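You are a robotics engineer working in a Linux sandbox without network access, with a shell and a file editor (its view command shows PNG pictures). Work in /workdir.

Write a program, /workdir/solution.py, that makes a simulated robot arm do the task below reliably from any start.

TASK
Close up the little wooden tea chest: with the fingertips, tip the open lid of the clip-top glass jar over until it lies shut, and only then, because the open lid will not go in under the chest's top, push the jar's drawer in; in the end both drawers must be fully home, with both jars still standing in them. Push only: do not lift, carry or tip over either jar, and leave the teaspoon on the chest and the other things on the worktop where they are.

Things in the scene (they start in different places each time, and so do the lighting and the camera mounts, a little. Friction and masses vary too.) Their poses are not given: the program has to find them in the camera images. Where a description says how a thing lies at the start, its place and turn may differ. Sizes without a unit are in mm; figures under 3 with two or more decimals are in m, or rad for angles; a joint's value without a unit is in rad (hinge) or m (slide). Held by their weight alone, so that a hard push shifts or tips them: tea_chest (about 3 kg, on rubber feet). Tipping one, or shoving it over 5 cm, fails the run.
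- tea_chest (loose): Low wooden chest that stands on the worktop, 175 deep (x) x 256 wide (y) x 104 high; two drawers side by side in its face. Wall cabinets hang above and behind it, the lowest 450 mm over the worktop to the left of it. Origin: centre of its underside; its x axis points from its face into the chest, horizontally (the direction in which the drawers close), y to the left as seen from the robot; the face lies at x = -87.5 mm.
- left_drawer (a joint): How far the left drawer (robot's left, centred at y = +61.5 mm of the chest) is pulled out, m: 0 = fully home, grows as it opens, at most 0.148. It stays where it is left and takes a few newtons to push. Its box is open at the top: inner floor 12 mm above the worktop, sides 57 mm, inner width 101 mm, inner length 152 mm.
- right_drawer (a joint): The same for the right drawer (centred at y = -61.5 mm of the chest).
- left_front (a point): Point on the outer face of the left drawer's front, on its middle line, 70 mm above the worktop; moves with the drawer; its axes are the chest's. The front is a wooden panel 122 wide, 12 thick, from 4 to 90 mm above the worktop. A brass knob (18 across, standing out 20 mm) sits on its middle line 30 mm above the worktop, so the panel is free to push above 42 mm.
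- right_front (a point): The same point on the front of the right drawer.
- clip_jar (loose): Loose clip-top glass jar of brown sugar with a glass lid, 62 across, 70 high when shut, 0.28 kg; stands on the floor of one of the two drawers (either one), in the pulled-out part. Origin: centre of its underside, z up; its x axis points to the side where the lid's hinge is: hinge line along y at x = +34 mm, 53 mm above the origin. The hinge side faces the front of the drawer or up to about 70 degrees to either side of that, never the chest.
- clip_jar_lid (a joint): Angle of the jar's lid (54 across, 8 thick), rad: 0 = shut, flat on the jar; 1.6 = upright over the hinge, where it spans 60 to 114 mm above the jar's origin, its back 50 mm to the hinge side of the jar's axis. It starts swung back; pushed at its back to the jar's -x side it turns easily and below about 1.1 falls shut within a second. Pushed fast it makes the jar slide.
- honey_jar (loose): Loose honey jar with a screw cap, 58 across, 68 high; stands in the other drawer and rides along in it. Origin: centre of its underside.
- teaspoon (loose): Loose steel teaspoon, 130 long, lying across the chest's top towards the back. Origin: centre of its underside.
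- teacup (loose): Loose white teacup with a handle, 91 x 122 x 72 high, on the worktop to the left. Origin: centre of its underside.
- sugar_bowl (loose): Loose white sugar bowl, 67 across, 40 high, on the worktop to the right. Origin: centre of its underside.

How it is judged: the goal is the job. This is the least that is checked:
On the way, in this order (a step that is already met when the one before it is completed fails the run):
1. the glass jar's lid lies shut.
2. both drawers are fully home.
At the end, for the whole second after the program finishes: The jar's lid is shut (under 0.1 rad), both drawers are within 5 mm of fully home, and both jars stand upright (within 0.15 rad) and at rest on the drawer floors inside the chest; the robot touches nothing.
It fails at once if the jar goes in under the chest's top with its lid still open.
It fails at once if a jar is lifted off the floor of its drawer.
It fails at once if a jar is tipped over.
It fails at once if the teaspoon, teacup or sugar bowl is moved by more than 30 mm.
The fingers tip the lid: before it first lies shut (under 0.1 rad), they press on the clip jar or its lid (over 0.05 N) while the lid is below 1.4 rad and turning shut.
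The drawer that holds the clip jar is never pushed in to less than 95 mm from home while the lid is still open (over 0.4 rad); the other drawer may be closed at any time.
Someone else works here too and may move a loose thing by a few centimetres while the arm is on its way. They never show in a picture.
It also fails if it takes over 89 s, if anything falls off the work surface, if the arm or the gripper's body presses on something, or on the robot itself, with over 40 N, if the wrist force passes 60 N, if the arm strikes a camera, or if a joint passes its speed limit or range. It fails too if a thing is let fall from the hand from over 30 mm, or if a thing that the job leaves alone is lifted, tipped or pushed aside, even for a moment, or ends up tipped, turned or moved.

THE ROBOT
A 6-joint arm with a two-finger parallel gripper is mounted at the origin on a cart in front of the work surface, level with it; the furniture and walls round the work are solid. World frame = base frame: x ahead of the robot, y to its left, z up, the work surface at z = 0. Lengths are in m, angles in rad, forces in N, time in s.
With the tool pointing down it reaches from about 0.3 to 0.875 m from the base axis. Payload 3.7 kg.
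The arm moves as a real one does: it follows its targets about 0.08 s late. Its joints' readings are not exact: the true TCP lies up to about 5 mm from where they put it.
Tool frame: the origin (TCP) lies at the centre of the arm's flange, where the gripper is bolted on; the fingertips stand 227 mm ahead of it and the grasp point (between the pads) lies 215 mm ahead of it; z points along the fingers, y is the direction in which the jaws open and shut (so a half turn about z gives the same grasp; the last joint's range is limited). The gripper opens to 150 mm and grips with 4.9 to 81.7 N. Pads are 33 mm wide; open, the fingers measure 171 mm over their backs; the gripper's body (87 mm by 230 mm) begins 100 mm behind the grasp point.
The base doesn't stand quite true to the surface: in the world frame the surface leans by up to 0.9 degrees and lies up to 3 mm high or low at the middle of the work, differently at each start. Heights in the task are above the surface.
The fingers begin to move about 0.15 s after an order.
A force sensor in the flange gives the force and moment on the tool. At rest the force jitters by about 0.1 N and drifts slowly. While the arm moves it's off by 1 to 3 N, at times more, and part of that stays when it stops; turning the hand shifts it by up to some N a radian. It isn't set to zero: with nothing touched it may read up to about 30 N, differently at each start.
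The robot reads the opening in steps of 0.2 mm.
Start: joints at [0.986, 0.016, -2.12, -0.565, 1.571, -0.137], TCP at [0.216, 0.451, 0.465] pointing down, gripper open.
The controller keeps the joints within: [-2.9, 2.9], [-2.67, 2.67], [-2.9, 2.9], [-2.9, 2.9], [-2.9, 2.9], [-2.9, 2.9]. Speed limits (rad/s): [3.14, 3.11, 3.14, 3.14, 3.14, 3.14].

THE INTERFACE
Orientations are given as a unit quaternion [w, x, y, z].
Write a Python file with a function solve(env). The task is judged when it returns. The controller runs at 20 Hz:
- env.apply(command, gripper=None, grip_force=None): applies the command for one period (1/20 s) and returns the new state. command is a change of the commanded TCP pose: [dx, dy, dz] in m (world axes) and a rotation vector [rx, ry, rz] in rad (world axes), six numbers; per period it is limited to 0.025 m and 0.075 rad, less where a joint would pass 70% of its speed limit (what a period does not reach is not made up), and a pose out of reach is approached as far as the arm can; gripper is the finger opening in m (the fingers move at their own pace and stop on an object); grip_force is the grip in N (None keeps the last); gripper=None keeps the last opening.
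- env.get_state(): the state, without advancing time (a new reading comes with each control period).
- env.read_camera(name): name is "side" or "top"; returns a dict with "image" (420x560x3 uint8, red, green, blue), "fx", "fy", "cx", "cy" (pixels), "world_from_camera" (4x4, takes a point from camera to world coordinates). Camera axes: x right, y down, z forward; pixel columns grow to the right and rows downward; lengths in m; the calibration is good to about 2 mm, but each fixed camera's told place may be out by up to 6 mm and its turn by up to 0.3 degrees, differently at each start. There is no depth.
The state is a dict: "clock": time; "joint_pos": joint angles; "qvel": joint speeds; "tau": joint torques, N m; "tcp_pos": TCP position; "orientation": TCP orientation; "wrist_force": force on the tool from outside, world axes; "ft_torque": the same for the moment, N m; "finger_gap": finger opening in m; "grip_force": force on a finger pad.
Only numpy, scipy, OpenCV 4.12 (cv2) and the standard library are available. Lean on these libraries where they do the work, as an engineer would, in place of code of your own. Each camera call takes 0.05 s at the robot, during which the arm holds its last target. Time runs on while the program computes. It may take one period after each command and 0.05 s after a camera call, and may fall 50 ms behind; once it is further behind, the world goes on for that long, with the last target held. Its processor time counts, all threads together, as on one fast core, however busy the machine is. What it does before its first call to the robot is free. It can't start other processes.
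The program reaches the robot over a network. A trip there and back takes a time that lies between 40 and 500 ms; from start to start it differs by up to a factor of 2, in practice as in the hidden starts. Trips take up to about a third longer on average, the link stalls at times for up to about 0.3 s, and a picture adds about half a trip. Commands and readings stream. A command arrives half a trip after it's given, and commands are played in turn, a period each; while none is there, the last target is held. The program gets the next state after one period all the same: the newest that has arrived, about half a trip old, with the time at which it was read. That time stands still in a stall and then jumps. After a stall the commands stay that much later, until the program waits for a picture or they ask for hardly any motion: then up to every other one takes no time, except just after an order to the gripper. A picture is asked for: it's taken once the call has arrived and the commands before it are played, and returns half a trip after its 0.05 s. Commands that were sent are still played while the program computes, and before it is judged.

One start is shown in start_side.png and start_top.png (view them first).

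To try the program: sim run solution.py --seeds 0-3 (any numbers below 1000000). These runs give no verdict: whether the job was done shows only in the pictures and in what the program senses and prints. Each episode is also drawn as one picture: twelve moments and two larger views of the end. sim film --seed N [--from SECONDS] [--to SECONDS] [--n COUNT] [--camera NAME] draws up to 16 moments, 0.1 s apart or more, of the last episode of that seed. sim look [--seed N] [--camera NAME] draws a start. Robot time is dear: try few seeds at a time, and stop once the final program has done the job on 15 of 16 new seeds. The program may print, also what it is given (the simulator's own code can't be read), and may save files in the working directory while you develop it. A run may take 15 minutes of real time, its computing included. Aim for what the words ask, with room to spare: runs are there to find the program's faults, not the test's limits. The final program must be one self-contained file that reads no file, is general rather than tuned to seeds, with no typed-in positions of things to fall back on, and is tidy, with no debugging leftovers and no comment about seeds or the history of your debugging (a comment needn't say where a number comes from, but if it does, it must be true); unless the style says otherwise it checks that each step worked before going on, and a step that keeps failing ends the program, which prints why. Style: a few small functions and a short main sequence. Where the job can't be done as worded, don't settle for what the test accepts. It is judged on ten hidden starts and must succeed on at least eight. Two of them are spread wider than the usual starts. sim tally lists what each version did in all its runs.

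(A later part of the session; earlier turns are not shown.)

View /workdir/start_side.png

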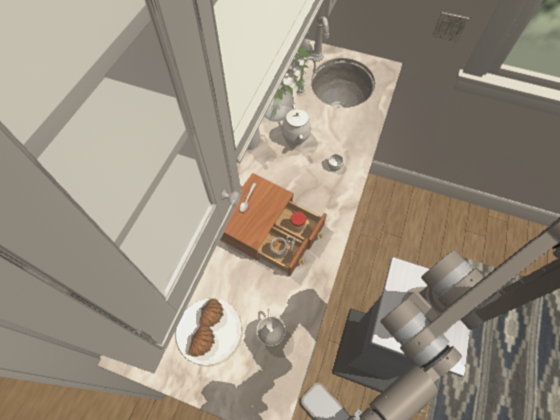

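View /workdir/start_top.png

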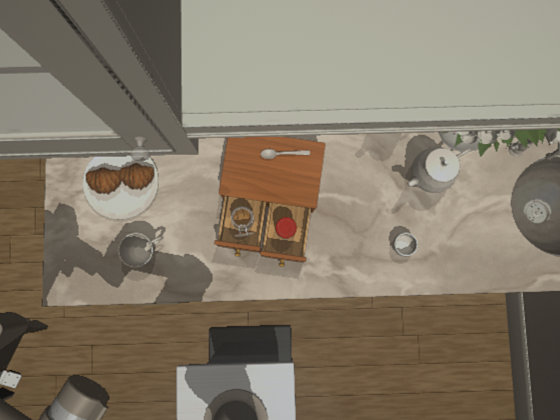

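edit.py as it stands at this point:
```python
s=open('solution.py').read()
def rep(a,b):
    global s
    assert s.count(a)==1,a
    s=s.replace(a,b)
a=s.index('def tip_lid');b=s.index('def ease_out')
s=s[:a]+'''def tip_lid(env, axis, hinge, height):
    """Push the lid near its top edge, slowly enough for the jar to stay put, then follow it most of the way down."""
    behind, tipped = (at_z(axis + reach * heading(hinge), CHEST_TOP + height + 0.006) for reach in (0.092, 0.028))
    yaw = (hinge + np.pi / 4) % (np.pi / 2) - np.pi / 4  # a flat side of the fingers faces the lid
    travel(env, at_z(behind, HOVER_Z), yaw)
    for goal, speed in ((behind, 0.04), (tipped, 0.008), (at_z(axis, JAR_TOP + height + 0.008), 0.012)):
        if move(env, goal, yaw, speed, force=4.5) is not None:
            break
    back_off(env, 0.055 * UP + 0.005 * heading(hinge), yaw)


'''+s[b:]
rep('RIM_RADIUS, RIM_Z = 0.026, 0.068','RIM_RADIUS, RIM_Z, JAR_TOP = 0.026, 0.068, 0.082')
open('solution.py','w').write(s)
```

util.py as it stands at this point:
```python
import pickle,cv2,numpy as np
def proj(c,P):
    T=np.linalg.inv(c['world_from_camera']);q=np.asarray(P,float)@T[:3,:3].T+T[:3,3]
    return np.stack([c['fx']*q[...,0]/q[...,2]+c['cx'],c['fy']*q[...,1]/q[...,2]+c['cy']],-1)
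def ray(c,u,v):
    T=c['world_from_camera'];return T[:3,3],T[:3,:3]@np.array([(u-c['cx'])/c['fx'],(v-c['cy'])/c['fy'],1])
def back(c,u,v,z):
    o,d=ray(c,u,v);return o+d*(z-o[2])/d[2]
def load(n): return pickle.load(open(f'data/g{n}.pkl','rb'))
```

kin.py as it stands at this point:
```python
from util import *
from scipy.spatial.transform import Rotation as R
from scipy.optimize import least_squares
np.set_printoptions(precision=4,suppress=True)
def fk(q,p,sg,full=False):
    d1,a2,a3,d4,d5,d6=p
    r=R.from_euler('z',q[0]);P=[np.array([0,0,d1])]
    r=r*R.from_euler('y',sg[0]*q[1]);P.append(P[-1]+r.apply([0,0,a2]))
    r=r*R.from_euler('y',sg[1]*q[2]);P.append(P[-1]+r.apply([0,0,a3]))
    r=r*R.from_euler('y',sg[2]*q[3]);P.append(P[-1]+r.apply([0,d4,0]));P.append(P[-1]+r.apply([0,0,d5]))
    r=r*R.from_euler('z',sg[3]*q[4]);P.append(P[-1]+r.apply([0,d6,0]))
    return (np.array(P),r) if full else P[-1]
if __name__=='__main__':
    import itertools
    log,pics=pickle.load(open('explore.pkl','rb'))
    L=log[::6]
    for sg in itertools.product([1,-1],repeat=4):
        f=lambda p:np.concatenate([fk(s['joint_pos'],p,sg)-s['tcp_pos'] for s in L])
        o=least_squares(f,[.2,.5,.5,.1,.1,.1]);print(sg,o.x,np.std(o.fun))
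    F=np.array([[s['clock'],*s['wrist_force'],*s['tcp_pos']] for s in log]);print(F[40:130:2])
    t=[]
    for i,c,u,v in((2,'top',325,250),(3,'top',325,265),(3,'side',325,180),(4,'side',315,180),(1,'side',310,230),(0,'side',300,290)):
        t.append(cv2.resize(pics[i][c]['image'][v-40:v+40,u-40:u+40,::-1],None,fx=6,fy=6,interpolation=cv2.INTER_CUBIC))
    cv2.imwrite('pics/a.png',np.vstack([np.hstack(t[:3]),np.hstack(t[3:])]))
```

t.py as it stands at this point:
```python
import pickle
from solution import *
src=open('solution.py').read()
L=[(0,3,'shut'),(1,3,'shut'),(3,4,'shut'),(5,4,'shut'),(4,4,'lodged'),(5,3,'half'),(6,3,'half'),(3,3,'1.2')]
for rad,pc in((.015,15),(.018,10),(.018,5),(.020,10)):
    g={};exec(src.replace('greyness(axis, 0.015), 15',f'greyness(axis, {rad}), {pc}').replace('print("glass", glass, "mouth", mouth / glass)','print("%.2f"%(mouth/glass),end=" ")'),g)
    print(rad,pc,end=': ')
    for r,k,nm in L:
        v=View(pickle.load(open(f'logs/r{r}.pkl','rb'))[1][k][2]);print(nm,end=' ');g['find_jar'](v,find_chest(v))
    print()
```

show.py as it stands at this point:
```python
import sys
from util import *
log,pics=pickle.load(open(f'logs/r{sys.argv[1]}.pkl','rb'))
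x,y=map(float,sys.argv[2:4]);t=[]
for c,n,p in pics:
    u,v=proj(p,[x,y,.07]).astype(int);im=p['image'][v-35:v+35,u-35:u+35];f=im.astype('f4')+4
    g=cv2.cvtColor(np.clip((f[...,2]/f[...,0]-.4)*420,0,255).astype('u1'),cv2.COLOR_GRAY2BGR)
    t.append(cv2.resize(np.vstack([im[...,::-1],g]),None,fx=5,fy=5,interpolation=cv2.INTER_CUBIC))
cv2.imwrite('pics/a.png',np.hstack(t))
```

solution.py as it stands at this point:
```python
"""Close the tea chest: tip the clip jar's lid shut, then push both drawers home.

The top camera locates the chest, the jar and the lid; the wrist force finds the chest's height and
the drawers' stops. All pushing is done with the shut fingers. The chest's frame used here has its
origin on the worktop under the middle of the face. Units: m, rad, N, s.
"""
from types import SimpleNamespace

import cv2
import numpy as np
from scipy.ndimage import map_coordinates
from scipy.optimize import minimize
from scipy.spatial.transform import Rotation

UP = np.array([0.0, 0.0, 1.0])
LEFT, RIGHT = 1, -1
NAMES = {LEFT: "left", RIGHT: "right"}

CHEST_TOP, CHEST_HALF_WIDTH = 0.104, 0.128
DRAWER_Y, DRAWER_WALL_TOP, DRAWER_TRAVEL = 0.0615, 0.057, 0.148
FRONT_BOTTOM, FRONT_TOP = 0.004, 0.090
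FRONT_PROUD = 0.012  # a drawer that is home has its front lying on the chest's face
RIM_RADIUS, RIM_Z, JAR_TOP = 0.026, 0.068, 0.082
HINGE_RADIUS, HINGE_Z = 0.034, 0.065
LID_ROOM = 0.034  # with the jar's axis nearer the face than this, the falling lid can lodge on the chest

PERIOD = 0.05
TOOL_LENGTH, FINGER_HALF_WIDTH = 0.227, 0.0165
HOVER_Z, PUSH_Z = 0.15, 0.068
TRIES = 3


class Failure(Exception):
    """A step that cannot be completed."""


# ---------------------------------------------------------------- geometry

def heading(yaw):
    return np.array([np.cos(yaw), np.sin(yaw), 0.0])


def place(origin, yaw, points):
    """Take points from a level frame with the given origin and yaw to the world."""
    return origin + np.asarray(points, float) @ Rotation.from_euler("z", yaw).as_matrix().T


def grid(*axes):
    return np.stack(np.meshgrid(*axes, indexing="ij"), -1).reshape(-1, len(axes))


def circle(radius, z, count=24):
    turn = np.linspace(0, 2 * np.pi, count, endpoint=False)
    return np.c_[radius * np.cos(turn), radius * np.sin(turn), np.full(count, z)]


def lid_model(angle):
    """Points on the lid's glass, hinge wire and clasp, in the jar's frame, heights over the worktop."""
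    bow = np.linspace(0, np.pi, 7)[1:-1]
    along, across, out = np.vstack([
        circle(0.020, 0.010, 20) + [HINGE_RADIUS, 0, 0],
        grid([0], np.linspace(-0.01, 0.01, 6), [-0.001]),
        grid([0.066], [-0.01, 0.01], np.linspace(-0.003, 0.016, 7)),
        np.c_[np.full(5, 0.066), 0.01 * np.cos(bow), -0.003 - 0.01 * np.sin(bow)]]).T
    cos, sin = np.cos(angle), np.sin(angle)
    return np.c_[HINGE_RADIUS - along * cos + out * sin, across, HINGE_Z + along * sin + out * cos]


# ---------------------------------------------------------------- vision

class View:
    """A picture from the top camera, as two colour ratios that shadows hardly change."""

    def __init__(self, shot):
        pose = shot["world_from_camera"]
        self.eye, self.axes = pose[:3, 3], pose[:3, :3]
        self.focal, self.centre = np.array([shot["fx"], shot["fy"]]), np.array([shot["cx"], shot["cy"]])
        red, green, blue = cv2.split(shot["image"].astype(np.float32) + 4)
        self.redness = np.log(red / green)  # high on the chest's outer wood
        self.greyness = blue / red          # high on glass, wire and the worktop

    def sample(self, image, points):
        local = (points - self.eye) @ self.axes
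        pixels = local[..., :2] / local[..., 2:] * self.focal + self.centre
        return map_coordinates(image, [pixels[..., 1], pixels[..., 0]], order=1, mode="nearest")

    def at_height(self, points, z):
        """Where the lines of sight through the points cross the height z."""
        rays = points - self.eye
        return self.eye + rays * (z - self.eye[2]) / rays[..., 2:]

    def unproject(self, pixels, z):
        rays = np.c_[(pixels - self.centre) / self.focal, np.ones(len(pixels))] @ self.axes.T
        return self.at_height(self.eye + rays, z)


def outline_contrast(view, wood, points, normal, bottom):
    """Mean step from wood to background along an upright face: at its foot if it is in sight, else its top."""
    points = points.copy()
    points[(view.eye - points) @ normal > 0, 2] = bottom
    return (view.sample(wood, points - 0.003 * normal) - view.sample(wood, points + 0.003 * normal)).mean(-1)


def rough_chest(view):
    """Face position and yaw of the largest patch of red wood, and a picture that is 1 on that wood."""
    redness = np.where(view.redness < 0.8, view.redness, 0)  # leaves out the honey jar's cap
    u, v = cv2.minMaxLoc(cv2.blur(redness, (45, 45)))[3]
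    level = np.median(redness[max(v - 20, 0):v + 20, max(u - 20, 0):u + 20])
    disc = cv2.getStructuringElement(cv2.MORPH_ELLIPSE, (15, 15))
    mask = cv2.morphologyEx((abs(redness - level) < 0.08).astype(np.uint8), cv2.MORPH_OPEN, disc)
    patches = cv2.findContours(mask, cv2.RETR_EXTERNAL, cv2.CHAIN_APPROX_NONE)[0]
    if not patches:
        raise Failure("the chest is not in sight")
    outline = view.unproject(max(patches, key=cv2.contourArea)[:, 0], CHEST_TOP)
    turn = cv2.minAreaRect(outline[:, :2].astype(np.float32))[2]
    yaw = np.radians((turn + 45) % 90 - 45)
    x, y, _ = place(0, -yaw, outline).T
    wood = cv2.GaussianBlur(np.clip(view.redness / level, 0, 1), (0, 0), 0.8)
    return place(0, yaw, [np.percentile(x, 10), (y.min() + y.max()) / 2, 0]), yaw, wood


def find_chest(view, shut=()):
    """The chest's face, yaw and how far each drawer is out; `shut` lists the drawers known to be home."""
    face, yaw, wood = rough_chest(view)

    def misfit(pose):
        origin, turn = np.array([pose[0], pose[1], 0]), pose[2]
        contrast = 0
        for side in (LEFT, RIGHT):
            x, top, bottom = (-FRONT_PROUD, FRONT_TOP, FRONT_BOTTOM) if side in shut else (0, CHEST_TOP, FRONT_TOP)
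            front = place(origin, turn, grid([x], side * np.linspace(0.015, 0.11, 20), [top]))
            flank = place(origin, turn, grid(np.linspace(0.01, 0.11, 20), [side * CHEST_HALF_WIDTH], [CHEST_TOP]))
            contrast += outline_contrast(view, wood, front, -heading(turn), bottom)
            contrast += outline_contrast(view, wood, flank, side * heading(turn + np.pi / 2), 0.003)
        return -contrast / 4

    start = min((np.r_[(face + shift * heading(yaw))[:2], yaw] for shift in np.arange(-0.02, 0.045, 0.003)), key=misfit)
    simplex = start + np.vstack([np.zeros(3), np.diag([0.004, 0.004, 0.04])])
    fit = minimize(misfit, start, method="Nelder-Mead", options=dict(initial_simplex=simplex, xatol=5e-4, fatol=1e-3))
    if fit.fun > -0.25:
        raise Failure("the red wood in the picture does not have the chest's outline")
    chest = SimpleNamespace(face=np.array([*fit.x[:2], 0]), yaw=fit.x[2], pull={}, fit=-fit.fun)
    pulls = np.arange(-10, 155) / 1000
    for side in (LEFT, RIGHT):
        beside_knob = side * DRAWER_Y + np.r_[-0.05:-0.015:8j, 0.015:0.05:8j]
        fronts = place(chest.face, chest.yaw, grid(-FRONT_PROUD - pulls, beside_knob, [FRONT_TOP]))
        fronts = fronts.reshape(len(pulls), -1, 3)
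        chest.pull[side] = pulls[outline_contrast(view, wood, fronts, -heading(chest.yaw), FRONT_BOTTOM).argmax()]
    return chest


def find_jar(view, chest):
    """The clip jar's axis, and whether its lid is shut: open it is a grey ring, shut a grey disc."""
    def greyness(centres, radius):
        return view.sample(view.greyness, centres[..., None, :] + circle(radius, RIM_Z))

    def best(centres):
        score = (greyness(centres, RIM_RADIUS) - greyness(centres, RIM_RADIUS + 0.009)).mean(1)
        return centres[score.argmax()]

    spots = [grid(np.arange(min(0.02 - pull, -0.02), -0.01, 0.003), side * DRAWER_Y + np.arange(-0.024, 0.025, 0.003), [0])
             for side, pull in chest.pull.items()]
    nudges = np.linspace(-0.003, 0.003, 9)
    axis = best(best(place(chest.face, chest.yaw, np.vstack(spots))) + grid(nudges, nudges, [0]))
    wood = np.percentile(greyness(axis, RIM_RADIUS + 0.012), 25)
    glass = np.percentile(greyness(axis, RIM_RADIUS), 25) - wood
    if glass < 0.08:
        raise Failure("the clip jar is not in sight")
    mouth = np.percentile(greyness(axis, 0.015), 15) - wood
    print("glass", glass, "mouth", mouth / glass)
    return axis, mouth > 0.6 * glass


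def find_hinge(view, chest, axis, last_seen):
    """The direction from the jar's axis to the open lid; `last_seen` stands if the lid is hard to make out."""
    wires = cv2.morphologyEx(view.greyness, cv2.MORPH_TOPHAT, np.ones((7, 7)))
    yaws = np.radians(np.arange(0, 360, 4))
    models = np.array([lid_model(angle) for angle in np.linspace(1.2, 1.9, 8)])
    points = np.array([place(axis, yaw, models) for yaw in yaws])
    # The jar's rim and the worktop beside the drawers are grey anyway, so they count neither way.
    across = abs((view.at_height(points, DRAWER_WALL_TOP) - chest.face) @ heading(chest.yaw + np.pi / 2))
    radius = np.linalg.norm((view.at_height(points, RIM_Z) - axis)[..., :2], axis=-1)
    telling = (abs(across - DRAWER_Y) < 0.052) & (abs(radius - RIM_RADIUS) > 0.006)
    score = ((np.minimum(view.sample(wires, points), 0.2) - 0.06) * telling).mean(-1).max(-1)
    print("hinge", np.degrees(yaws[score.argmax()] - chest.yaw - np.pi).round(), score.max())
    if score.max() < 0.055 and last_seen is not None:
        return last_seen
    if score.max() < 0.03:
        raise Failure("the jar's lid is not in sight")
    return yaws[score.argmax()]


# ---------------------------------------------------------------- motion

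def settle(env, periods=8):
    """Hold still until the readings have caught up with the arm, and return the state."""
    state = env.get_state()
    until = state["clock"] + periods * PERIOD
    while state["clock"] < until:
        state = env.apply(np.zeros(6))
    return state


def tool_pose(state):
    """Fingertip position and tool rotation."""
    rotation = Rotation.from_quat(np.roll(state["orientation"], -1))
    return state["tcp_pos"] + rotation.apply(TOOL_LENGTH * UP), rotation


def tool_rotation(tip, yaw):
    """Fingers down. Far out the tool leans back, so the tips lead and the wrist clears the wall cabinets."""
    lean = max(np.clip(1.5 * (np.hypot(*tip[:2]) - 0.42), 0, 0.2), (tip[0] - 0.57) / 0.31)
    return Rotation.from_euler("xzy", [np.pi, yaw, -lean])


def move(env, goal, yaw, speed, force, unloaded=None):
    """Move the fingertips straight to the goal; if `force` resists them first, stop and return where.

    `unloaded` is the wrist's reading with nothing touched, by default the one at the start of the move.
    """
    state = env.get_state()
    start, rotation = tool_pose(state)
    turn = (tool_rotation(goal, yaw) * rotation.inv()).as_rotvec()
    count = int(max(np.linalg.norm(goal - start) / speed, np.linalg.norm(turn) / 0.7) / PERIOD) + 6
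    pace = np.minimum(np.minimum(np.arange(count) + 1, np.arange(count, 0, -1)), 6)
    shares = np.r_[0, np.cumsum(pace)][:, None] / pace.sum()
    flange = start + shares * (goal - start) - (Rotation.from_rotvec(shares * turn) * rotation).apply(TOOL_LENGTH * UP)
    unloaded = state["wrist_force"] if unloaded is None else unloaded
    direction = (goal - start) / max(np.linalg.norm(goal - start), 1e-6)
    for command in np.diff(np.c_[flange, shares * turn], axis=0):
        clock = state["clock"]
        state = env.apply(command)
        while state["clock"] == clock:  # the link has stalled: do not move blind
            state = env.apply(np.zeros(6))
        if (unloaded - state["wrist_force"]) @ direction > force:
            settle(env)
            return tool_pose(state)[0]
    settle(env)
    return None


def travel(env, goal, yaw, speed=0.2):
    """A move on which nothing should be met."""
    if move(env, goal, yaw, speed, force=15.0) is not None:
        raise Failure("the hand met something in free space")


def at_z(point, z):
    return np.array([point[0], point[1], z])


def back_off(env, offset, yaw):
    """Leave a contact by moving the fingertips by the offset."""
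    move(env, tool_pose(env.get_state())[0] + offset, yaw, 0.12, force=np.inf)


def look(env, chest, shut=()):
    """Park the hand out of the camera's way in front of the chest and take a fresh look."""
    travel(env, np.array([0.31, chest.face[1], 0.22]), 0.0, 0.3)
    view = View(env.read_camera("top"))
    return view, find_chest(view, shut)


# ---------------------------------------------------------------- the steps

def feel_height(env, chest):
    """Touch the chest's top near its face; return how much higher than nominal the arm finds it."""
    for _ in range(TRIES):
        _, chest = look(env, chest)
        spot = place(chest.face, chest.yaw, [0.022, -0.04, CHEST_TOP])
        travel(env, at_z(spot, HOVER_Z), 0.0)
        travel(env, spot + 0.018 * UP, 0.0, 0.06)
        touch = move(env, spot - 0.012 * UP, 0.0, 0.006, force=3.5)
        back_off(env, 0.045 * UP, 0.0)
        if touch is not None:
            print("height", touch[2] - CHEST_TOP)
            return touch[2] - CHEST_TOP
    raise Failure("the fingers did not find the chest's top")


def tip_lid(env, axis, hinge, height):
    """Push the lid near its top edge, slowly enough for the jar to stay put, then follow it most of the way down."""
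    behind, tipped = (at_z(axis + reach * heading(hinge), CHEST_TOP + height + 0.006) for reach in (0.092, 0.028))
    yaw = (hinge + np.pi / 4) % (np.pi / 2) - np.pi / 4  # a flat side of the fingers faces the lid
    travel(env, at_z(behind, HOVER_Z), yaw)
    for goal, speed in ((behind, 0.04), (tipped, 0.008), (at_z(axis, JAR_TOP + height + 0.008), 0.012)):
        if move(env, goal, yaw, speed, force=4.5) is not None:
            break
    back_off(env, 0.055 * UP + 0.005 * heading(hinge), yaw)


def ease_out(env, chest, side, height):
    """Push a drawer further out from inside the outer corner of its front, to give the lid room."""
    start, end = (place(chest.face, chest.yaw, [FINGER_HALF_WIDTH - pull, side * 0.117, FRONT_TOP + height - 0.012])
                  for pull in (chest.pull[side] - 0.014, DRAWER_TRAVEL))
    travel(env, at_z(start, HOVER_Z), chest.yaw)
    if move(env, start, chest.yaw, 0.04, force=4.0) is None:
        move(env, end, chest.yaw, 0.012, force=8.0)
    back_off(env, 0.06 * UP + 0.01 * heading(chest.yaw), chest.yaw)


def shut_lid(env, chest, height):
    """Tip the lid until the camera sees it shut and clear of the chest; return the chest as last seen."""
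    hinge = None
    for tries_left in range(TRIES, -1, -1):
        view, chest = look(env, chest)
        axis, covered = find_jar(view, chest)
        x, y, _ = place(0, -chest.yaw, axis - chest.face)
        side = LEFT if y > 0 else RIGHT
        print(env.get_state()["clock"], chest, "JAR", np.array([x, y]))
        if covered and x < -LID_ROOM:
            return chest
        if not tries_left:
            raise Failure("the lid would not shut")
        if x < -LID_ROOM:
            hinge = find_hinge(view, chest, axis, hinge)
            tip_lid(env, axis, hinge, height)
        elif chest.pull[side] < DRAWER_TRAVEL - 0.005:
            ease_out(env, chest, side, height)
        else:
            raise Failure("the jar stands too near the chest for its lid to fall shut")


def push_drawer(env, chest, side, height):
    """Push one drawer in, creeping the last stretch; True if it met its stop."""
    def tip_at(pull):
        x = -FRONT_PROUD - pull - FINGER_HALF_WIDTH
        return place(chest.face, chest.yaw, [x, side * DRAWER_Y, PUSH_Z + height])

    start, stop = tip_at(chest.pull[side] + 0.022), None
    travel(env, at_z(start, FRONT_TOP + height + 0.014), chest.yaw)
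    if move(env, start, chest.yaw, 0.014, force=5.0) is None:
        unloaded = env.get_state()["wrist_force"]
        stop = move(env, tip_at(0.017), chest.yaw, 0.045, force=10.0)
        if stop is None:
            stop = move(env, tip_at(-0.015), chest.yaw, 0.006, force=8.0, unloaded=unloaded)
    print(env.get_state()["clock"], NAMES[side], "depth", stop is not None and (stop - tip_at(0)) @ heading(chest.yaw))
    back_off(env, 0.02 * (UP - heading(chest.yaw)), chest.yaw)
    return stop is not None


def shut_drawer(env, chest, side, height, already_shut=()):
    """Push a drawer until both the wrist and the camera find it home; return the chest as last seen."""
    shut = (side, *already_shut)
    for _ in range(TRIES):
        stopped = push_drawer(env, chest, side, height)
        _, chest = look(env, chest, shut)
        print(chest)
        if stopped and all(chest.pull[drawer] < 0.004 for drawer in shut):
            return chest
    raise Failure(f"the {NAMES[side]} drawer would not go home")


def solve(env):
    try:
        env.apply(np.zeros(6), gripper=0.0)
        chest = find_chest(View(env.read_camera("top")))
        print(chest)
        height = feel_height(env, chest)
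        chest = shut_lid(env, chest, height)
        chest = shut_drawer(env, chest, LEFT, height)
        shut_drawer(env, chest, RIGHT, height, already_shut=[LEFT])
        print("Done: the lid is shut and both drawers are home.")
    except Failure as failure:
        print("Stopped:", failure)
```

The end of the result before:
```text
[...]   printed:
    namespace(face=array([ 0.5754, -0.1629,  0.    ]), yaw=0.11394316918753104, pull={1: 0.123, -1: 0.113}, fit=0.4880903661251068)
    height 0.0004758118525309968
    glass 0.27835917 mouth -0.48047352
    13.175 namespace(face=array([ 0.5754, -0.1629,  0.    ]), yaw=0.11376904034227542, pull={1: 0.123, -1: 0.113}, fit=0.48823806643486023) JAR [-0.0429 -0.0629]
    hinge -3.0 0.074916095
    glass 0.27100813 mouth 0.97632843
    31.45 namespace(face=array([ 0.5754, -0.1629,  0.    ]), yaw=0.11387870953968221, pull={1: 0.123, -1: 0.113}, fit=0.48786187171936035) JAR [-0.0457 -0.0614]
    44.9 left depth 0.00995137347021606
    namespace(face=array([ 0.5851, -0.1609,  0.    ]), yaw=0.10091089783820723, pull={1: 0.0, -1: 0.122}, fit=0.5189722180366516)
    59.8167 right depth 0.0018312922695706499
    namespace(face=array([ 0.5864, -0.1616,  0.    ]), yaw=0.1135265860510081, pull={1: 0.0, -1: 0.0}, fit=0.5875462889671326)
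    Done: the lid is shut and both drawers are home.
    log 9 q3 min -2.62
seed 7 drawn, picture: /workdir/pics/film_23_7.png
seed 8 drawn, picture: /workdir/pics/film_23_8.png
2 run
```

```bash
cd /workdir; cp solution.py v1.py; cat > edit.py <<'E'
s=open('solution.py').read()
def rep(a,b):
    global s
    assert s.count(a)==1,a
    s=s.replace(a,b)
rep('(abs(redness - level) < 0.08).astype','(redness > 0.84 * level).astype')
rep('np.clip(view.redness / level, 0, 1)','np.clip((view.redness / level - 0.6) / 0.35, 0, 1)')
rep('greyness(axis, 0.015), 15','greyness(axis, 0.018), 10')
rep('mouth > 0.6 * glass','mouth > 0.5 * glass')
open('solution.py','w').write(s)
E
python3 edit.py; cat > stress.py <<'E'
import sys,pickle,io,contextlib,importlib,numpy as np
from util import load
S=importlib.import_module(sys.argv[1])
def run(p):
    with contextlib.redirect_stdout(io.StringIO()):
        v=S.View(p);c=S.find_chest(v);a,cov=S.find_jar(v,c);h=0 if cov else S.find_hinge(v,c,a,None)
    return np.array([*(c.face[:2]*1e3),np.degrees(c.yaw),c.pull[1]*1e3,c.pull[-1]*1e3,*(a[:2]*1e3),np.degrees(h),cov*100]),c.fit
shots=[load(n)['top'] for n in range(12)]+[pickle.load(open(f'logs/r{r}.pkl','rb'))[1][3][2] for r in(0,1,7,8,9)]
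rng=np.random.default_rng(0)
def over(k):
    def f(im):
        top=np.percentile(im,99.5,axis=(0,1));return np.minimum(im*k,top)
    return f
V={'over1.15':over(1.15),'over1.3':over(1.3),'over1.5':over(1.5),'dark':lambda i:i*.45+rng.normal(0,1.2,i.shape),'warm':lambda i:i*[1.1,1,.85],'cool':lambda i:i*[.88,1,1.12],'green':lambda i:i*[.93,1.05,.93],'gamma.75':lambda i:255*(i/255)**.75,'gamma1.3':lambda i:255*(i/255)**1.3,'noise':lambda i:i+rng.normal(0,4,i.shape)}
base=[run(p) for p in shots];print([ (round(b[0][0],1),round(b[1],2)) for b in base].__repr__().replace('np.float64',''))
for nm,f in V.items():
    bad=[]
    for i,p in enumerate(shots):
        try:
            r,_=run(dict(p,image=np.clip(f(p['image'].astype(float)),0,255).astype('u1')));d=r-base[i][0];d[7]=(d[7]+180)%360-180
            if (abs(d)>[3,3,1.5,3,3,4,4,12,1]).any():bad.append((i,d.round().astype(int).tolist()))
        except Exception as e: bad.append((i,str(e)))
    print(nm,bad)
E
python3 stress.py v1; python3 stress.py solution
cat > t.py <<'E'
from kin import *
np.set_printoptions(precision=2,suppress=True)
t=[]
for r in(1,3,5,7,8,9):
    P=pickle.load(open(f'logs/r{r}.pkl','rb'))[1];t.append(cv2.addWeighted(P[0][2]['image'],.5,P[-1][2]['image'],.5,0)[110:330,:,::-1])
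cv2.imwrite('pics/a.png',np.vstack([np.hstack(t[:3]),np.hstack(t[3:])]))
p=[0.2746,0.4156,0.3268,0.0682,0.2126,-0.0499];sg=(1,-1,1,1)
def ik(tip,yaw,tilt):
    r1=R.from_euler('ZYZ',[yaw,-tilt,0])*R.from_euler('x',np.pi);z=r1.apply([0,0,1]);p1=np.array(tip)-.227*z
    def f(q):
        P,r=fk(q,p,sg,True);return np.r_[P[-1]-p1,(P[-1]-P[-2])/.0499-z]
    o=least_squares(f,[-.28,-.11,-2.38,-.7,1.57]);return o.x
for tip in([.38,0,.068],[.35,-.1,.068],[.33,0,.068],[.30,-.05,.068],[.28,-.2,.068]):
    r=np.hypot(*tip[:2]);print(tip,ik(tip,0,0),ik(tip,0,np.clip(1.5*(r-.42),-.2,.2)))
E
python3 t.py
```

View /workdir/pics/a.png

```text
[((578.0), (0.47)), ((602.2), (0.51)), ((620.7), (0.44)), ((561.7), (0.49)), ((592.4), (0.52)), ((556.7), (0.53)), ((556.9), (0.43)), ((540.1), (0.48)), ((575.4), (0.49)), ((539.1), (0.46)), ((550.6), (0.45)), ((529.4), (0.45)), ((577.9), (0.47)), ((620.8), (0.44)), ((529.3), (0.45)), ((540.1), (0.48)), ((575.4), (0.49))]
over1.15 [(8, [0, 0, 0, 1, 0, -69, 133, 176, 100])]
over1.3 [(3, [-5, 0, 0, -5, -5, 0, 0, 0, 0]), (4, "the red wood in the picture does not have the chest's outline"), (5, [-4, 0, 0, -3, -3, -56, -122, 116, 100]), (6, "the red wood in the picture does not have the chest's outline"), (8, 'the clip jar is not in sight'), (16, 'the clip jar is not in sight')]
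over1.5 [(0, [-11, 2, 0, -11, -10, 2, 1, -4, 0]), (2, [-11, 1, 0, -11, -10, 1, 0, 0, 0]), (3, [-5, 0, 0, -5, -5, -46, 5, -128, 100]), (4, "the red wood in the picture does not have the chest's outline"), (5, "the red wood in the picture does not have the chest's outline"), (6, "the red wood in the picture does not have the chest's outline"), (7, [37, -3, 0, 35, -111, -40, 108, -128, 100]), (8, "the red wood in the picture does not have the chest's outline"), (9, "the red wood in the picture does not have the chest's outline"), (10, [-6, 1, 0, -5, -5, 1, -4, -24, 0]), (13, [-11, 1, 0, -11, -10, 1, 1, 0, 0]), (15, [37, -4, 0, 35, -111, -39, 108, 0, 0]), (16, "the red wood in the picture does not have the chest's outline")]
dark [(1, "the red wood in the picture does not have the chest's outline"), (3, "the red wood in the picture does not have the chest's outline"), (5, "the red wood in the picture does not have the chest's outline"), (6, "the red wood in the picture does not have the chest's outline"), (7, 'the chest is not in sight'), (11, "the red wood in the picture does not have the chest's outline"), (12, "the red wood in the picture does not have the chest's outline"), (14, "the red wood in the picture does not have the chest's outline"), (15, 'the chest is not in sight')]
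warm []
cool [(8, [8, 1, 0, 8, 8, 0, 0, 0, 0]), (16, [8, 1, 0, 8, 8, 0, 0, 0, 0])]
green [(8, [8, 1, 0, 8, 8, 1, 0, 0, 0]), (16, [8, 1, 0, 8, 8, 0, 0, 0, 0])]
gamma.75 []
gamma1.3 []
noise [(0, 'the chest is not in sight'), (1, 'the chest is not in sight'), (2, 'the chest is not in sight'), (3, 'the chest is not in sight'), (4, 'the chest is not in sight'), (5, 'the chest is not in sight'), (6, 'the chest is not in sight'), (7, 'the chest is not in sight'), (8, 'the chest is not in sight'), (9, 'the chest is not in sight'), (10, 'the chest is not in sight'), (11, 'the chest is not in sight'), (12, 'the chest is not in sight'), (13, 'the chest is not in sight'), (14, 'the chest is not in sight'), (15, 'the chest is not in sight'), (16, 'the chest is not in sight')]
[((577.8), (0.76)), ((602.3), (0.78)), ((620.7), (0.74)), ((561.6), (0.77)), ((592.4), (0.77)), ((557.5), (0.77)), ((556.8), (0.73)), ((540.0), (0.77)), ((583.6), (0.73)), ((538.9), (0.67)), ((550.4), (0.76)), ((529.2), (0.74)), ((577.7), (0.76)), ((620.7), (0.74)), ((529.2), (0.74)), ((539.9), (0.77)), ((583.6), (0.73))]
over1.15 [(6, "the red wood in the picture does not have the chest's outline"), (8, [0, 0, 0, 0, 1, -66, 107, 176, 100])]
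over1.3 [(4, "the red wood in the picture does not have the chest's outline"), (5, [-1, 0, 0, -1, -1, -55, -123, 112, 100]), (6, "the red wood in the picture does not have the chest's outline"), (8, "the red wood in the picture does not have the chest's outline"), (16, "the red wood in the picture does not have the chest's outline")]
over1.5 [(2, 'the clip jar is not in sight'), (3, [0, 0, 0, 0, 0, -47, 5, -128, 100]), (4, "the red wood in the picture does not have the chest's outline"), (5, "the red wood in the picture does not have the chest's outline"), (6, "the red wood in the picture does not have the chest's outline"), (7, [37, -4, 0, 35, -116, -41, 109, -128, 100]), (8, "the red wood in the picture does not have the chest's outline"), (9, "the red wood in the picture does not have the chest's outline"), (10, 'the clip jar is not in sight'), (13, 'the clip jar is not in sight'), (15, 'the clip jar is not in sight'), (16, "the red wood in the picture does not have the chest's outline")]
dark [(0, 'the chest is not in sight'), (1, "the red wood in the picture does not have the chest's outline"), (3, 'the chest is not in sight'), (5, [-2, -23, 0, 0, -1, 1, -1, -4, 0]), (6, 'the chest is not in sight'), (7, 'the chest is not in sight'), (9, "the red wood in the picture does not have the chest's outline"), (10, "the red wood in the picture does not have the chest's outline"), (11, "the red wood in the picture does not have the chest's outline"), (12, 'the chest is not in sight'), (13, "the red wood in the picture does not have the chest's outline"), (14, 'the chest is not in sight'), (15, 'the chest is not in sight')]
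warm []
cool []
green []
gamma.75 []
gamma1.3 []
noise [(0, 'the chest is not in sight'), (1, 'the chest is not in sight'), (2, 'the chest is not in sight'), (3, 'the chest is not in sight'), (4, 'the chest is not in sight'), (5, 'the chest is not in sight'), (6, 'the chest is not in sight'), (7, 'the chest is not in sight'), (8, 'the chest is not in sight'), (9, 'the chest is not in sight'), (10, 'the chest is not in sight'), (11, 'the chest is not in sight'), (12, 'the chest is not in sight'), (13, 'the chest is not in sight'), (14, 'the chest is not in sight'), (15, 'the chest is not in sight'), (16, 'the chest is not in sight')]
[0.38, 0, 0.068] [-0.18  0.31 -2.73 -1.47  1.57] [-0.17  0.26 -2.66 -1.29  1.56]
[0.35, -0.1, 0.068] [-0.47  0.3  -2.77 -1.51  1.57] [-0.44  0.23 -2.69 -1.27  1.54]
[0.33, 0, 0.068] [-0.21  0.3  -2.88 -1.61  1.57] [-0.19  0.15 -2.72 -1.17  1.55]
[0.3, -0.05, 0.068] [-0.39  0.33 -2.97 -1.73  1.57] [-0.34  0.1  -2.75 -1.11  1.51]
[0.28, -0.2, 0.068] [-0.82  0.3  -2.84 -1.56  1.57] [-0.76  0.21 -2.73 -1.29  1.49]
```

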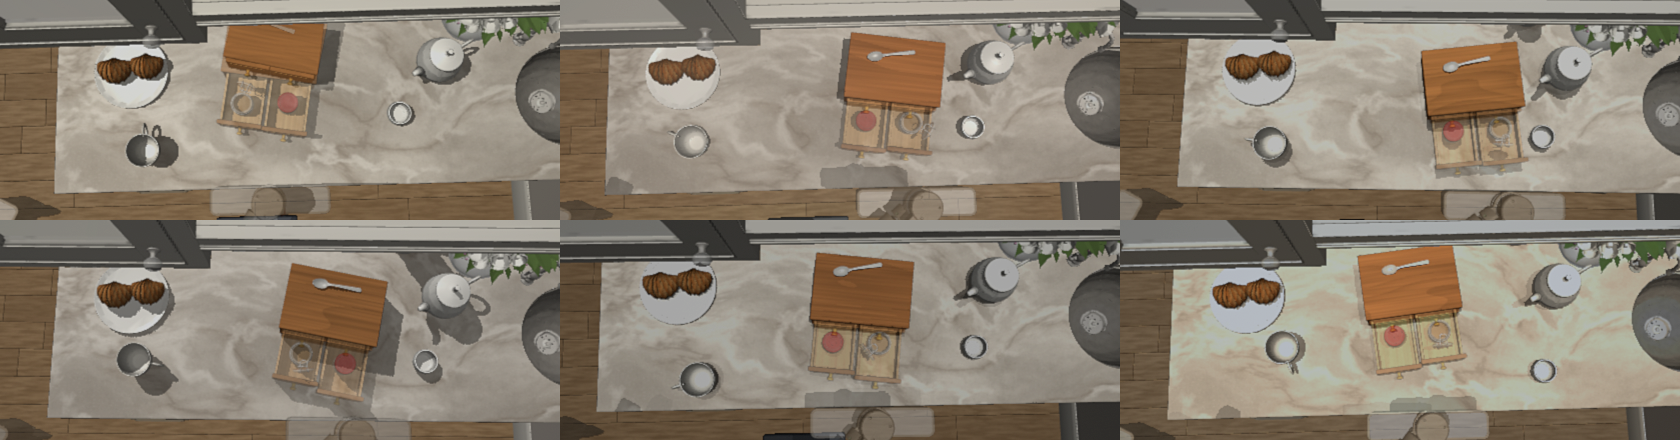

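```bash
cd /workdir; mkdir -p looks; time for s in $(seq 100 159); do f=$(sim look --seed $s --camera top | awk '{print $2}'); mv $f looks/$s.png; done; python3 -c "
import cv2,numpy as np
t=[cv2.imread(f'looks/{s}.png')[115:305,180:400] for s in range(100,160)]
cv2.imwrite('pics/a.png',np.vstack([np.hstack(t[i:i+10]) for i in range(0,60,10)]))"
```

View /workdir/pics/a.png

```text

real	1m59.297s
user	0m1.514s
sys	0m0.362s
```

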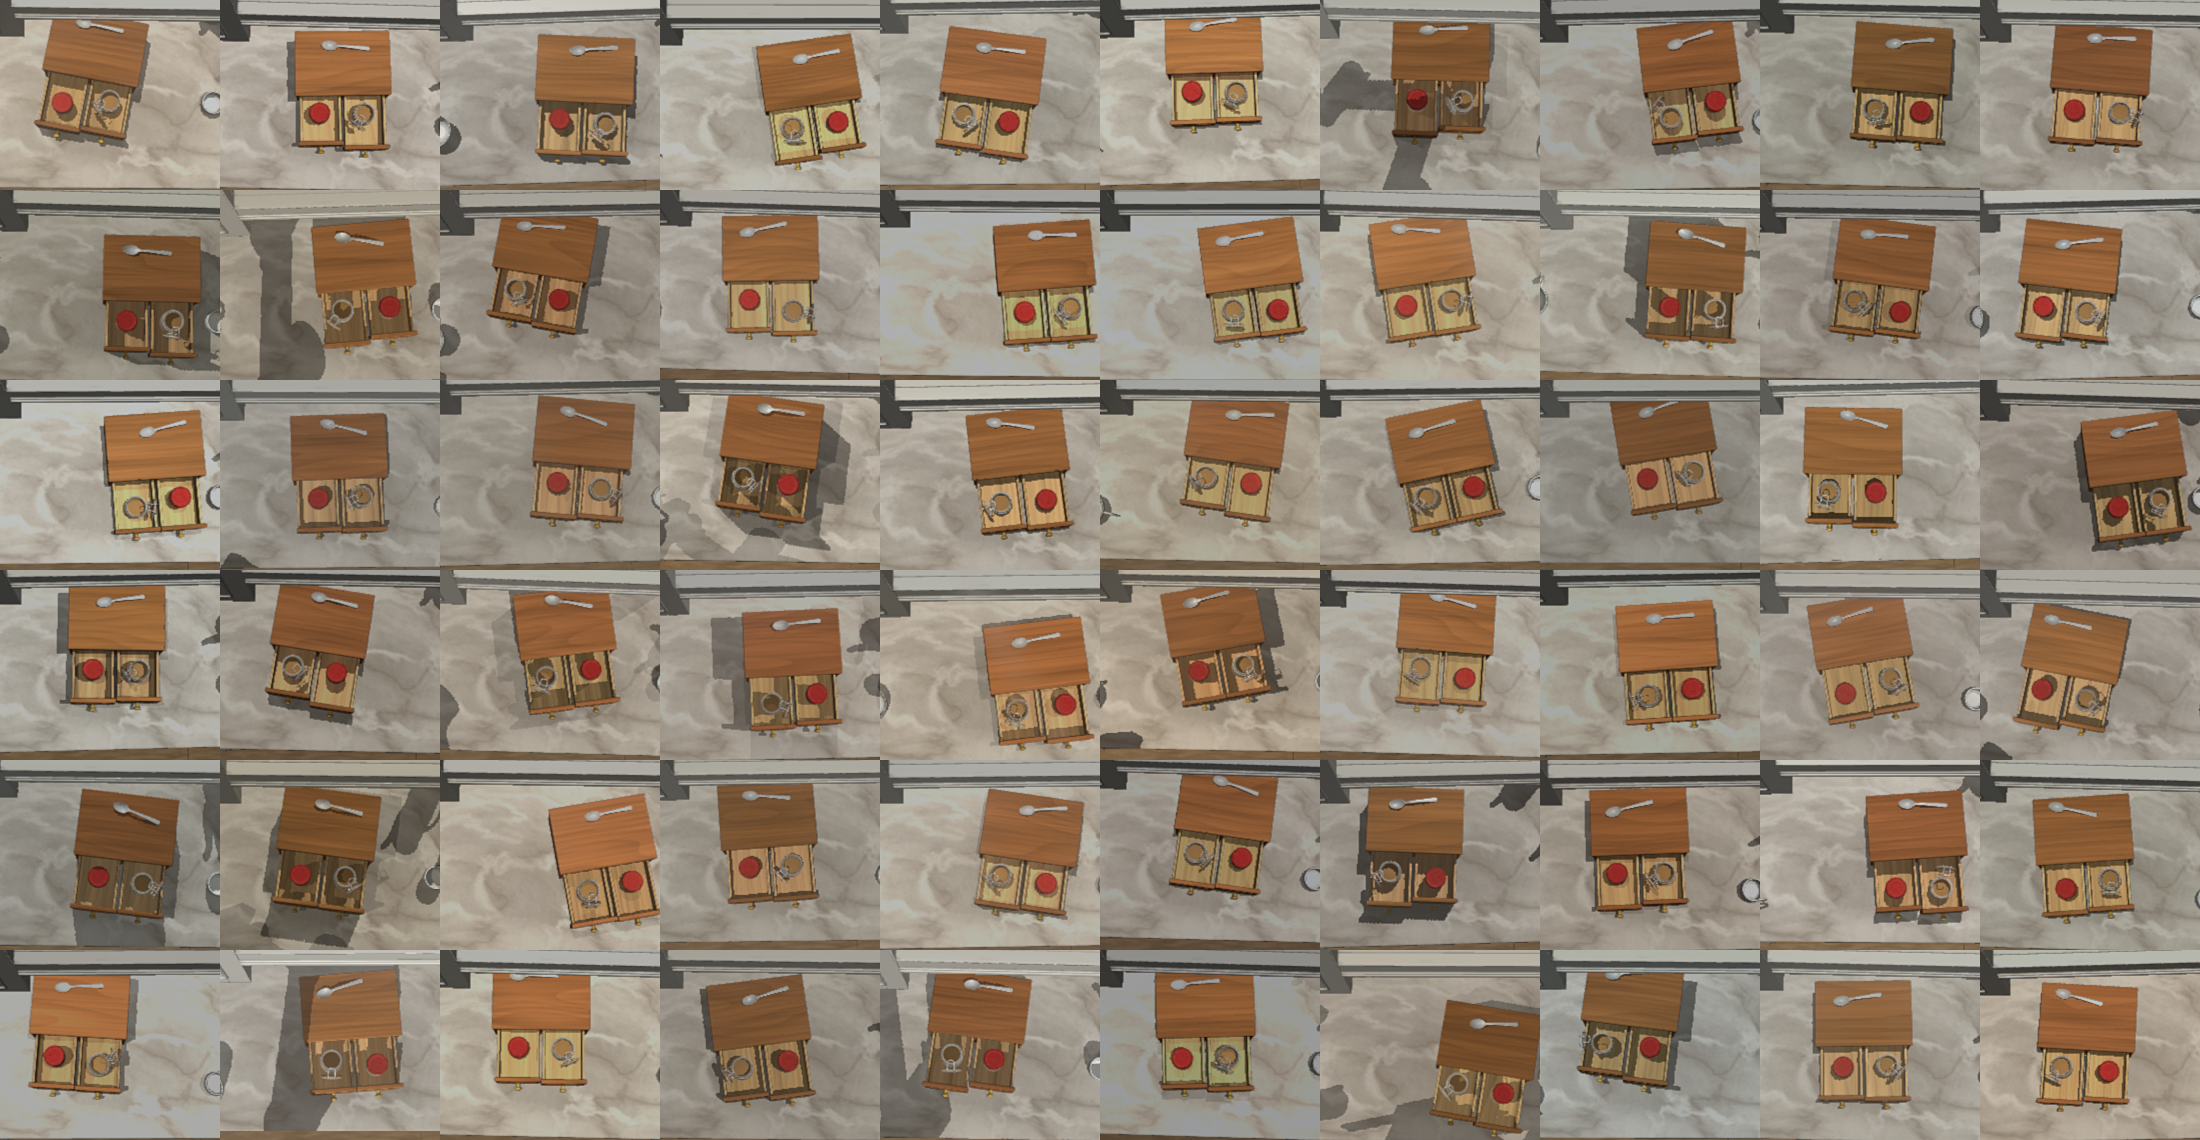

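```bash
cd /workdir; cat > bank.py <<'E'
from util import *
cal=load(0)['top']
def shots(): return [(f'g{n}',load(n)['top']) for n in range(12)]+[(str(s),dict(cal,image=cv2.imread(f'looks/{s}.png')[...,::-1].copy())) for s in range(100,160)]
E
cat > t.py <<'E'
from bank import *
from solution import *
import io,contextlib
np.set_printoptions(precision=2,suppress=True,linewidth=200)
for nm,p in shots():
    v=View(p)
    try: c=find_chest(v)
    except Failure as e: print(nm,e);continue
    r,g,b=cv2.split(p['image'].astype('f4')+4)
    top=place(c.face,c.yaw,grid(np.linspace(.01,.07,20),np.linspace(-.11,.11,40),[.104]))
    pale=place(c.face,c.yaw,grid(np.r_[-.012,-.008,-.1,-.105],np.r_[.02:.1:20j,-.1:-.02:20j],[.06]))
    o=[]
    for f in(np.log(r/g),np.log(g/b),np.log(r/b)):
        o+=[np.percentile(v.sample(f,top),[3,50]),np.percentile(v.sample(f,pale),[50,85])]
    print(nm,round(c.fit,2),*o)
E
python3 t.py
```

```text
g0 0.76 [0.39 0.4 ] [0.25 0.26] [0.47 0.49] [0.33 0.34] [0.87 0.89] [0.59 0.59]
g1 0.78 [0.44 0.46] [0.24 0.24] [0.52 0.54] [0.43 0.44] [0.97 0.99] [0.67 0.68]
g2 0.74 [0.38 0.39] [0.23 0.24] [0.53 0.54] [0.39 0.4 ] [0.92 0.93] [0.63 0.63]
g3 0.77 [0.37 0.38] [0.22 0.22] [0.47 0.49] [0.34 0.35] [0.85 0.87] [0.56 0.56]
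g4 0.77 [0.39 0.4 ] [0.19 0.24] [0.49 0.51] [0.37 0.37] [0.89 0.9 ] [0.56 0.6 ]
g5 0.77 [0.41 0.42] [0.08 0.12] [0.54 0.56] [0.39 0.39] [0.96 0.98] [0.47 0.5 ]
g6 0.73 [0.33 0.36] [0.22 0.23] [0.43 0.46] [0.32 0.33] [0.77 0.81] [0.53 0.55]
g7 0.77 [0.4  0.41] [0.22 0.24] [0.51 0.53] [0.39 0.4 ] [0.92 0.94] [0.61 0.64]
g8 0.73 [0.43 0.44] [0.02 0.07] [0.54 0.56] [0.41 0.41] [0.98 0.99] [0.43 0.48]
g9 0.67 [0.39 0.4 ] [0.26 0.27] [0.55 0.56] [0.38 0.38] [0.95 0.96] [0.63 0.65]
g10 0.76 [0.41 0.42] [0.25 0.25] [0.45 0.48] [0.38 0.38] [0.86 0.89] [0.62 0.63]
g11 0.74 [0.38 0.39] [0.25 0.25] [0.51 0.52] [0.36 0.37] [0.9  0.91] [0.61 0.62]
100 0.74 [0.36 0.38] [0.21 0.22] [0.42 0.47] [0.36 0.39] [0.79 0.85] [0.58 0.6 ]
101 0.68 [0.4  0.41] [0.19 0.22] [0.49 0.5 ] [0.37 0.38] [0.9  0.91] [0.56 0.59]
102 0.77 [0.35 0.36] [0.19 0.19] [0.45 0.48] [0.32 0.34] [0.81 0.85] [0.51 0.53]
103 0.66 [0.39 0.4 ] [0.08 0.18] [0.52 0.54] [0.4 0.4] [0.92 0.93] [0.48 0.58]
104 0.75 [0.4  0.41] [0.17 0.18] [0.45 0.47] [0.38 0.39] [0.86 0.87] [0.56 0.56]
105 0.7 [0.38 0.39] [0.18 0.26] [0.51 0.52] [0.36 0.36] [0.9  0.91] [0.54 0.61]
106 0.73 [0.37 0.38] [0.25 0.25] [0.51 0.53] [0.36 0.37] [0.9  0.92] [0.61 0.61]
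107 0.69 [0.43 0.44] [0.23 0.24] [0.51 0.53] [0.37 0.38] [0.95 0.97] [0.6  0.61]
108 0.76 [0.34 0.35] [0.19 0.19] [0.51 0.53] [0.42 0.42] [0.86 0.88] [0.6  0.61]
109 0.77 [0.41 0.42] [0.21 0.22] [0.46 0.48] [0.38 0.38] [0.87 0.89] [0.59 0.6 ]
110 0.76 [0.37 0.39] [0.23 0.24] [0.5  0.52] [0.37 0.37] [0.88 0.9 ] [0.6 0.6]
111 0.73 [0.4  0.41] [0.24 0.25] [0.53 0.55] [0.4  0.41] [0.94 0.96] [0.64 0.65]
112 0.7 [0.4  0.41] [0.27 0.27] [0.51 0.53] [0.37 0.38] [0.92 0.94] [0.64 0.65]
113 0.69 [0.37 0.38] [0.16 0.19] [0.48 0.51] [0.36 0.36] [0.86 0.89] [0.51 0.54]
114 0.71 [0.41 0.42] [0.18 0.23] [0.53 0.54] [0.41 0.41] [0.95 0.97] [0.58 0.64]
115 0.72 [0.37 0.4 ] [0.14 0.2 ] [0.52 0.53] [0.37 0.38] [0.9  0.93] [0.52 0.57]
116 0.74 [0.36 0.39] [0.15 0.2 ] [0.44 0.51] [0.37 0.37] [0.8 0.9] [0.52 0.55]
117 0.74 [0.36 0.37] [0.21 0.21] [0.49 0.51] [0.37 0.37] [0.87 0.88] [0.57 0.58]
118 0.7 [0.4  0.41] [0.21 0.21] [0.5  0.52] [0.39 0.39] [0.91 0.93] [0.6 0.6]
119 0.77 [0.4  0.41] [0.18 0.19] [0.5  0.52] [0.35 0.36] [0.91 0.92] [0.54 0.54]
120 0.73 [0.37 0.38] [0.16 0.21] [0.5  0.51] [0.38 0.39] [0.88 0.9 ] [0.53 0.59]
121 0.62 [0.36 0.37] [0.2  0.21] [0.39 0.42] [0.31 0.31] [0.75 0.8 ] [0.51 0.52]
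122 0.74 [0.35 0.37] [0.24 0.24] [0.4  0.45] [0.33 0.33] [0.76 0.82] [0.56 0.57]
123 0.77 [0.4  0.41] [0.22 0.23] [0.49 0.52] [0.39 0.4 ] [0.91 0.93] [0.61 0.62]
124 0.76 [0.39 0.4 ] [0.22 0.22] [0.51 0.53] [0.38 0.38] [0.91 0.93] [0.6 0.6]
125 0.76 [0.39 0.41] [0.16 0.2 ] [0.44 0.48] [0.39 0.4 ] [0.83 0.89] [0.55 0.58]
126 0.76 [0.39 0.4 ] [0.2  0.21] [0.5  0.52] [0.39 0.39] [0.9  0.91] [0.59 0.59]
127 0.76 [0.36 0.38] [0.23 0.23] [0.45 0.48] [0.35 0.35] [0.82 0.85] [0.57 0.58]
128 0.77 [0.36 0.37] [0.2 0.2] [0.51 0.53] [0.4  0.41] [0.89 0.9 ] [0.59 0.6 ]
129 0.77 [0.41 0.42] [0.19 0.2 ] [0.47 0.49] [0.38 0.39] [0.89 0.91] [0.58 0.58]
130 0.77 [0.37 0.38] [0.2 0.2] [0.53 0.55] [0.35 0.35] [0.91 0.93] [0.55 0.55]
131 0.68 [0.42 0.43] [0.25 0.27] [0.49 0.51] [0.37 0.38] [0.92 0.94] [0.62 0.65]
132 0.75 [0.42 0.43] [0.2 0.2] [0.49 0.5 ] [0.4  0.41] [0.92 0.93] [0.6  0.61]
133 0.73 [0.43 0.44] [0.22 0.22] [0.43 0.47] [0.39 0.39] [0.87 0.91] [0.61 0.61]
134 0.75 [0.41 0.44] [0.24 0.26] [0.45 0.52] [0.37 0.37] [0.86 0.96] [0.6  0.62]
135 0.63 [0.4  0.42] [0.29 0.29] [0.48 0.51] [0.4  0.41] [0.88 0.93] [0.69 0.7 ]
136 0.68 [0.38 0.4 ] [0.18 0.19] [0.45 0.51] [0.37 0.39] [0.83 0.92] [0.54 0.57]
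137 0.76 [0.41 0.43] [0.19 0.24] [0.52 0.53] [0.4 0.4] [0.94 0.96] [0.59 0.63]
138 0.75 [0.36 0.38] [0.2 0.2] [0.39 0.43] [0.37 0.38] [0.76 0.8 ] [0.57 0.58]
139 0.77 [0.36 0.37] [0.21 0.22] [0.47 0.5 ] [0.34 0.34] [0.84 0.88] [0.55 0.56]
140 0.76 [0.39 0.4 ] [0.2 0.2] [0.48 0.5 ] [0.34 0.35] [0.88 0.9 ] [0.54 0.55]
141 0.77 [0.38 0.39] [0.23 0.24] [0.55 0.57] [0.41 0.43] [0.94 0.96] [0.65 0.66]
142 0.71 [0.43 0.44] [0.25 0.26] [0.47 0.49] [0.39 0.4 ] [0.91 0.93] [0.65 0.66]
143 0.6 [0.33 0.35] [0.24 0.25] [0.45 0.47] [0.35 0.35] [0.79 0.82] [0.59 0.6 ]
144 0.74 [0.38 0.4 ] [0.21 0.24] [0.43 0.47] [0.34 0.35] [0.82 0.88] [0.54 0.58]
145 0.74 [0.43 0.44] [0.18 0.19] [0.49 0.5 ] [0.39 0.39] [0.92 0.94] [0.57 0.58]
146 0.7 [0.35 0.37] [0.22 0.23] [0.46 0.49] [0.3  0.32] [0.82 0.86] [0.51 0.55]
147 0.77 [0.44 0.45] [0.24 0.25] [0.52 0.54] [0.4 0.4] [0.98 1.  ] [0.64 0.65]
148 0.7 [0.43 0.44] [0.23 0.24] [0.47 0.49] [0.35 0.36] [0.91 0.93] [0.59 0.6 ]
149 0.76 [0.39 0.4 ] [0.22 0.22] [0.52 0.54] [0.41 0.42] [0.92 0.94] [0.63 0.64]
150 0.75 [0.34 0.41] [0.17 0.21] [0.49 0.51] [0.38 0.38] [0.85 0.92] [0.55 0.59]
151 0.69 [0.34 0.36] [0.22 0.22] [0.41 0.45] [0.32 0.34] [0.76 0.81] [0.53 0.56]
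152 0.77 [0.43 0.44] [0.14 0.18] [0.52 0.53] [0.41 0.42] [0.95 0.97] [0.55 0.59]
153 0.76 [0.35 0.37] [0.21 0.21] [0.44 0.47] [0.39 0.39] [0.81 0.84] [0.6 0.6]
154 0.75 [0.4  0.41] [0.21 0.22] [0.47 0.49] [0.34 0.34] [0.88 0.89] [0.55 0.56]
155 0.74 [0.41 0.42] [0.03 0.15] [0.52 0.54] [0.39 0.4 ] [0.95 0.97] [0.42 0.55]
156 0.67 [0.39 0.4 ] [0.21 0.21] [0.53 0.55] [0.39 0.4 ] [0.93 0.95] [0.6  0.61]
157 0.76 [0.34 0.35] [0.16 0.16] [0.47 0.48] [0.37 0.38] [0.81 0.83] [0.53 0.53]
158 0.73 [0.32 0.33] [0.19 0.2 ] [0.4  0.45] [0.33 0.33] [0.73 0.78] [0.52 0.53]
159 0.73 [0.44 0.45] [0.23 0.24] [0.5  0.52] [0.42 0.43] [0.95 0.96] [0.65 0.66]
```

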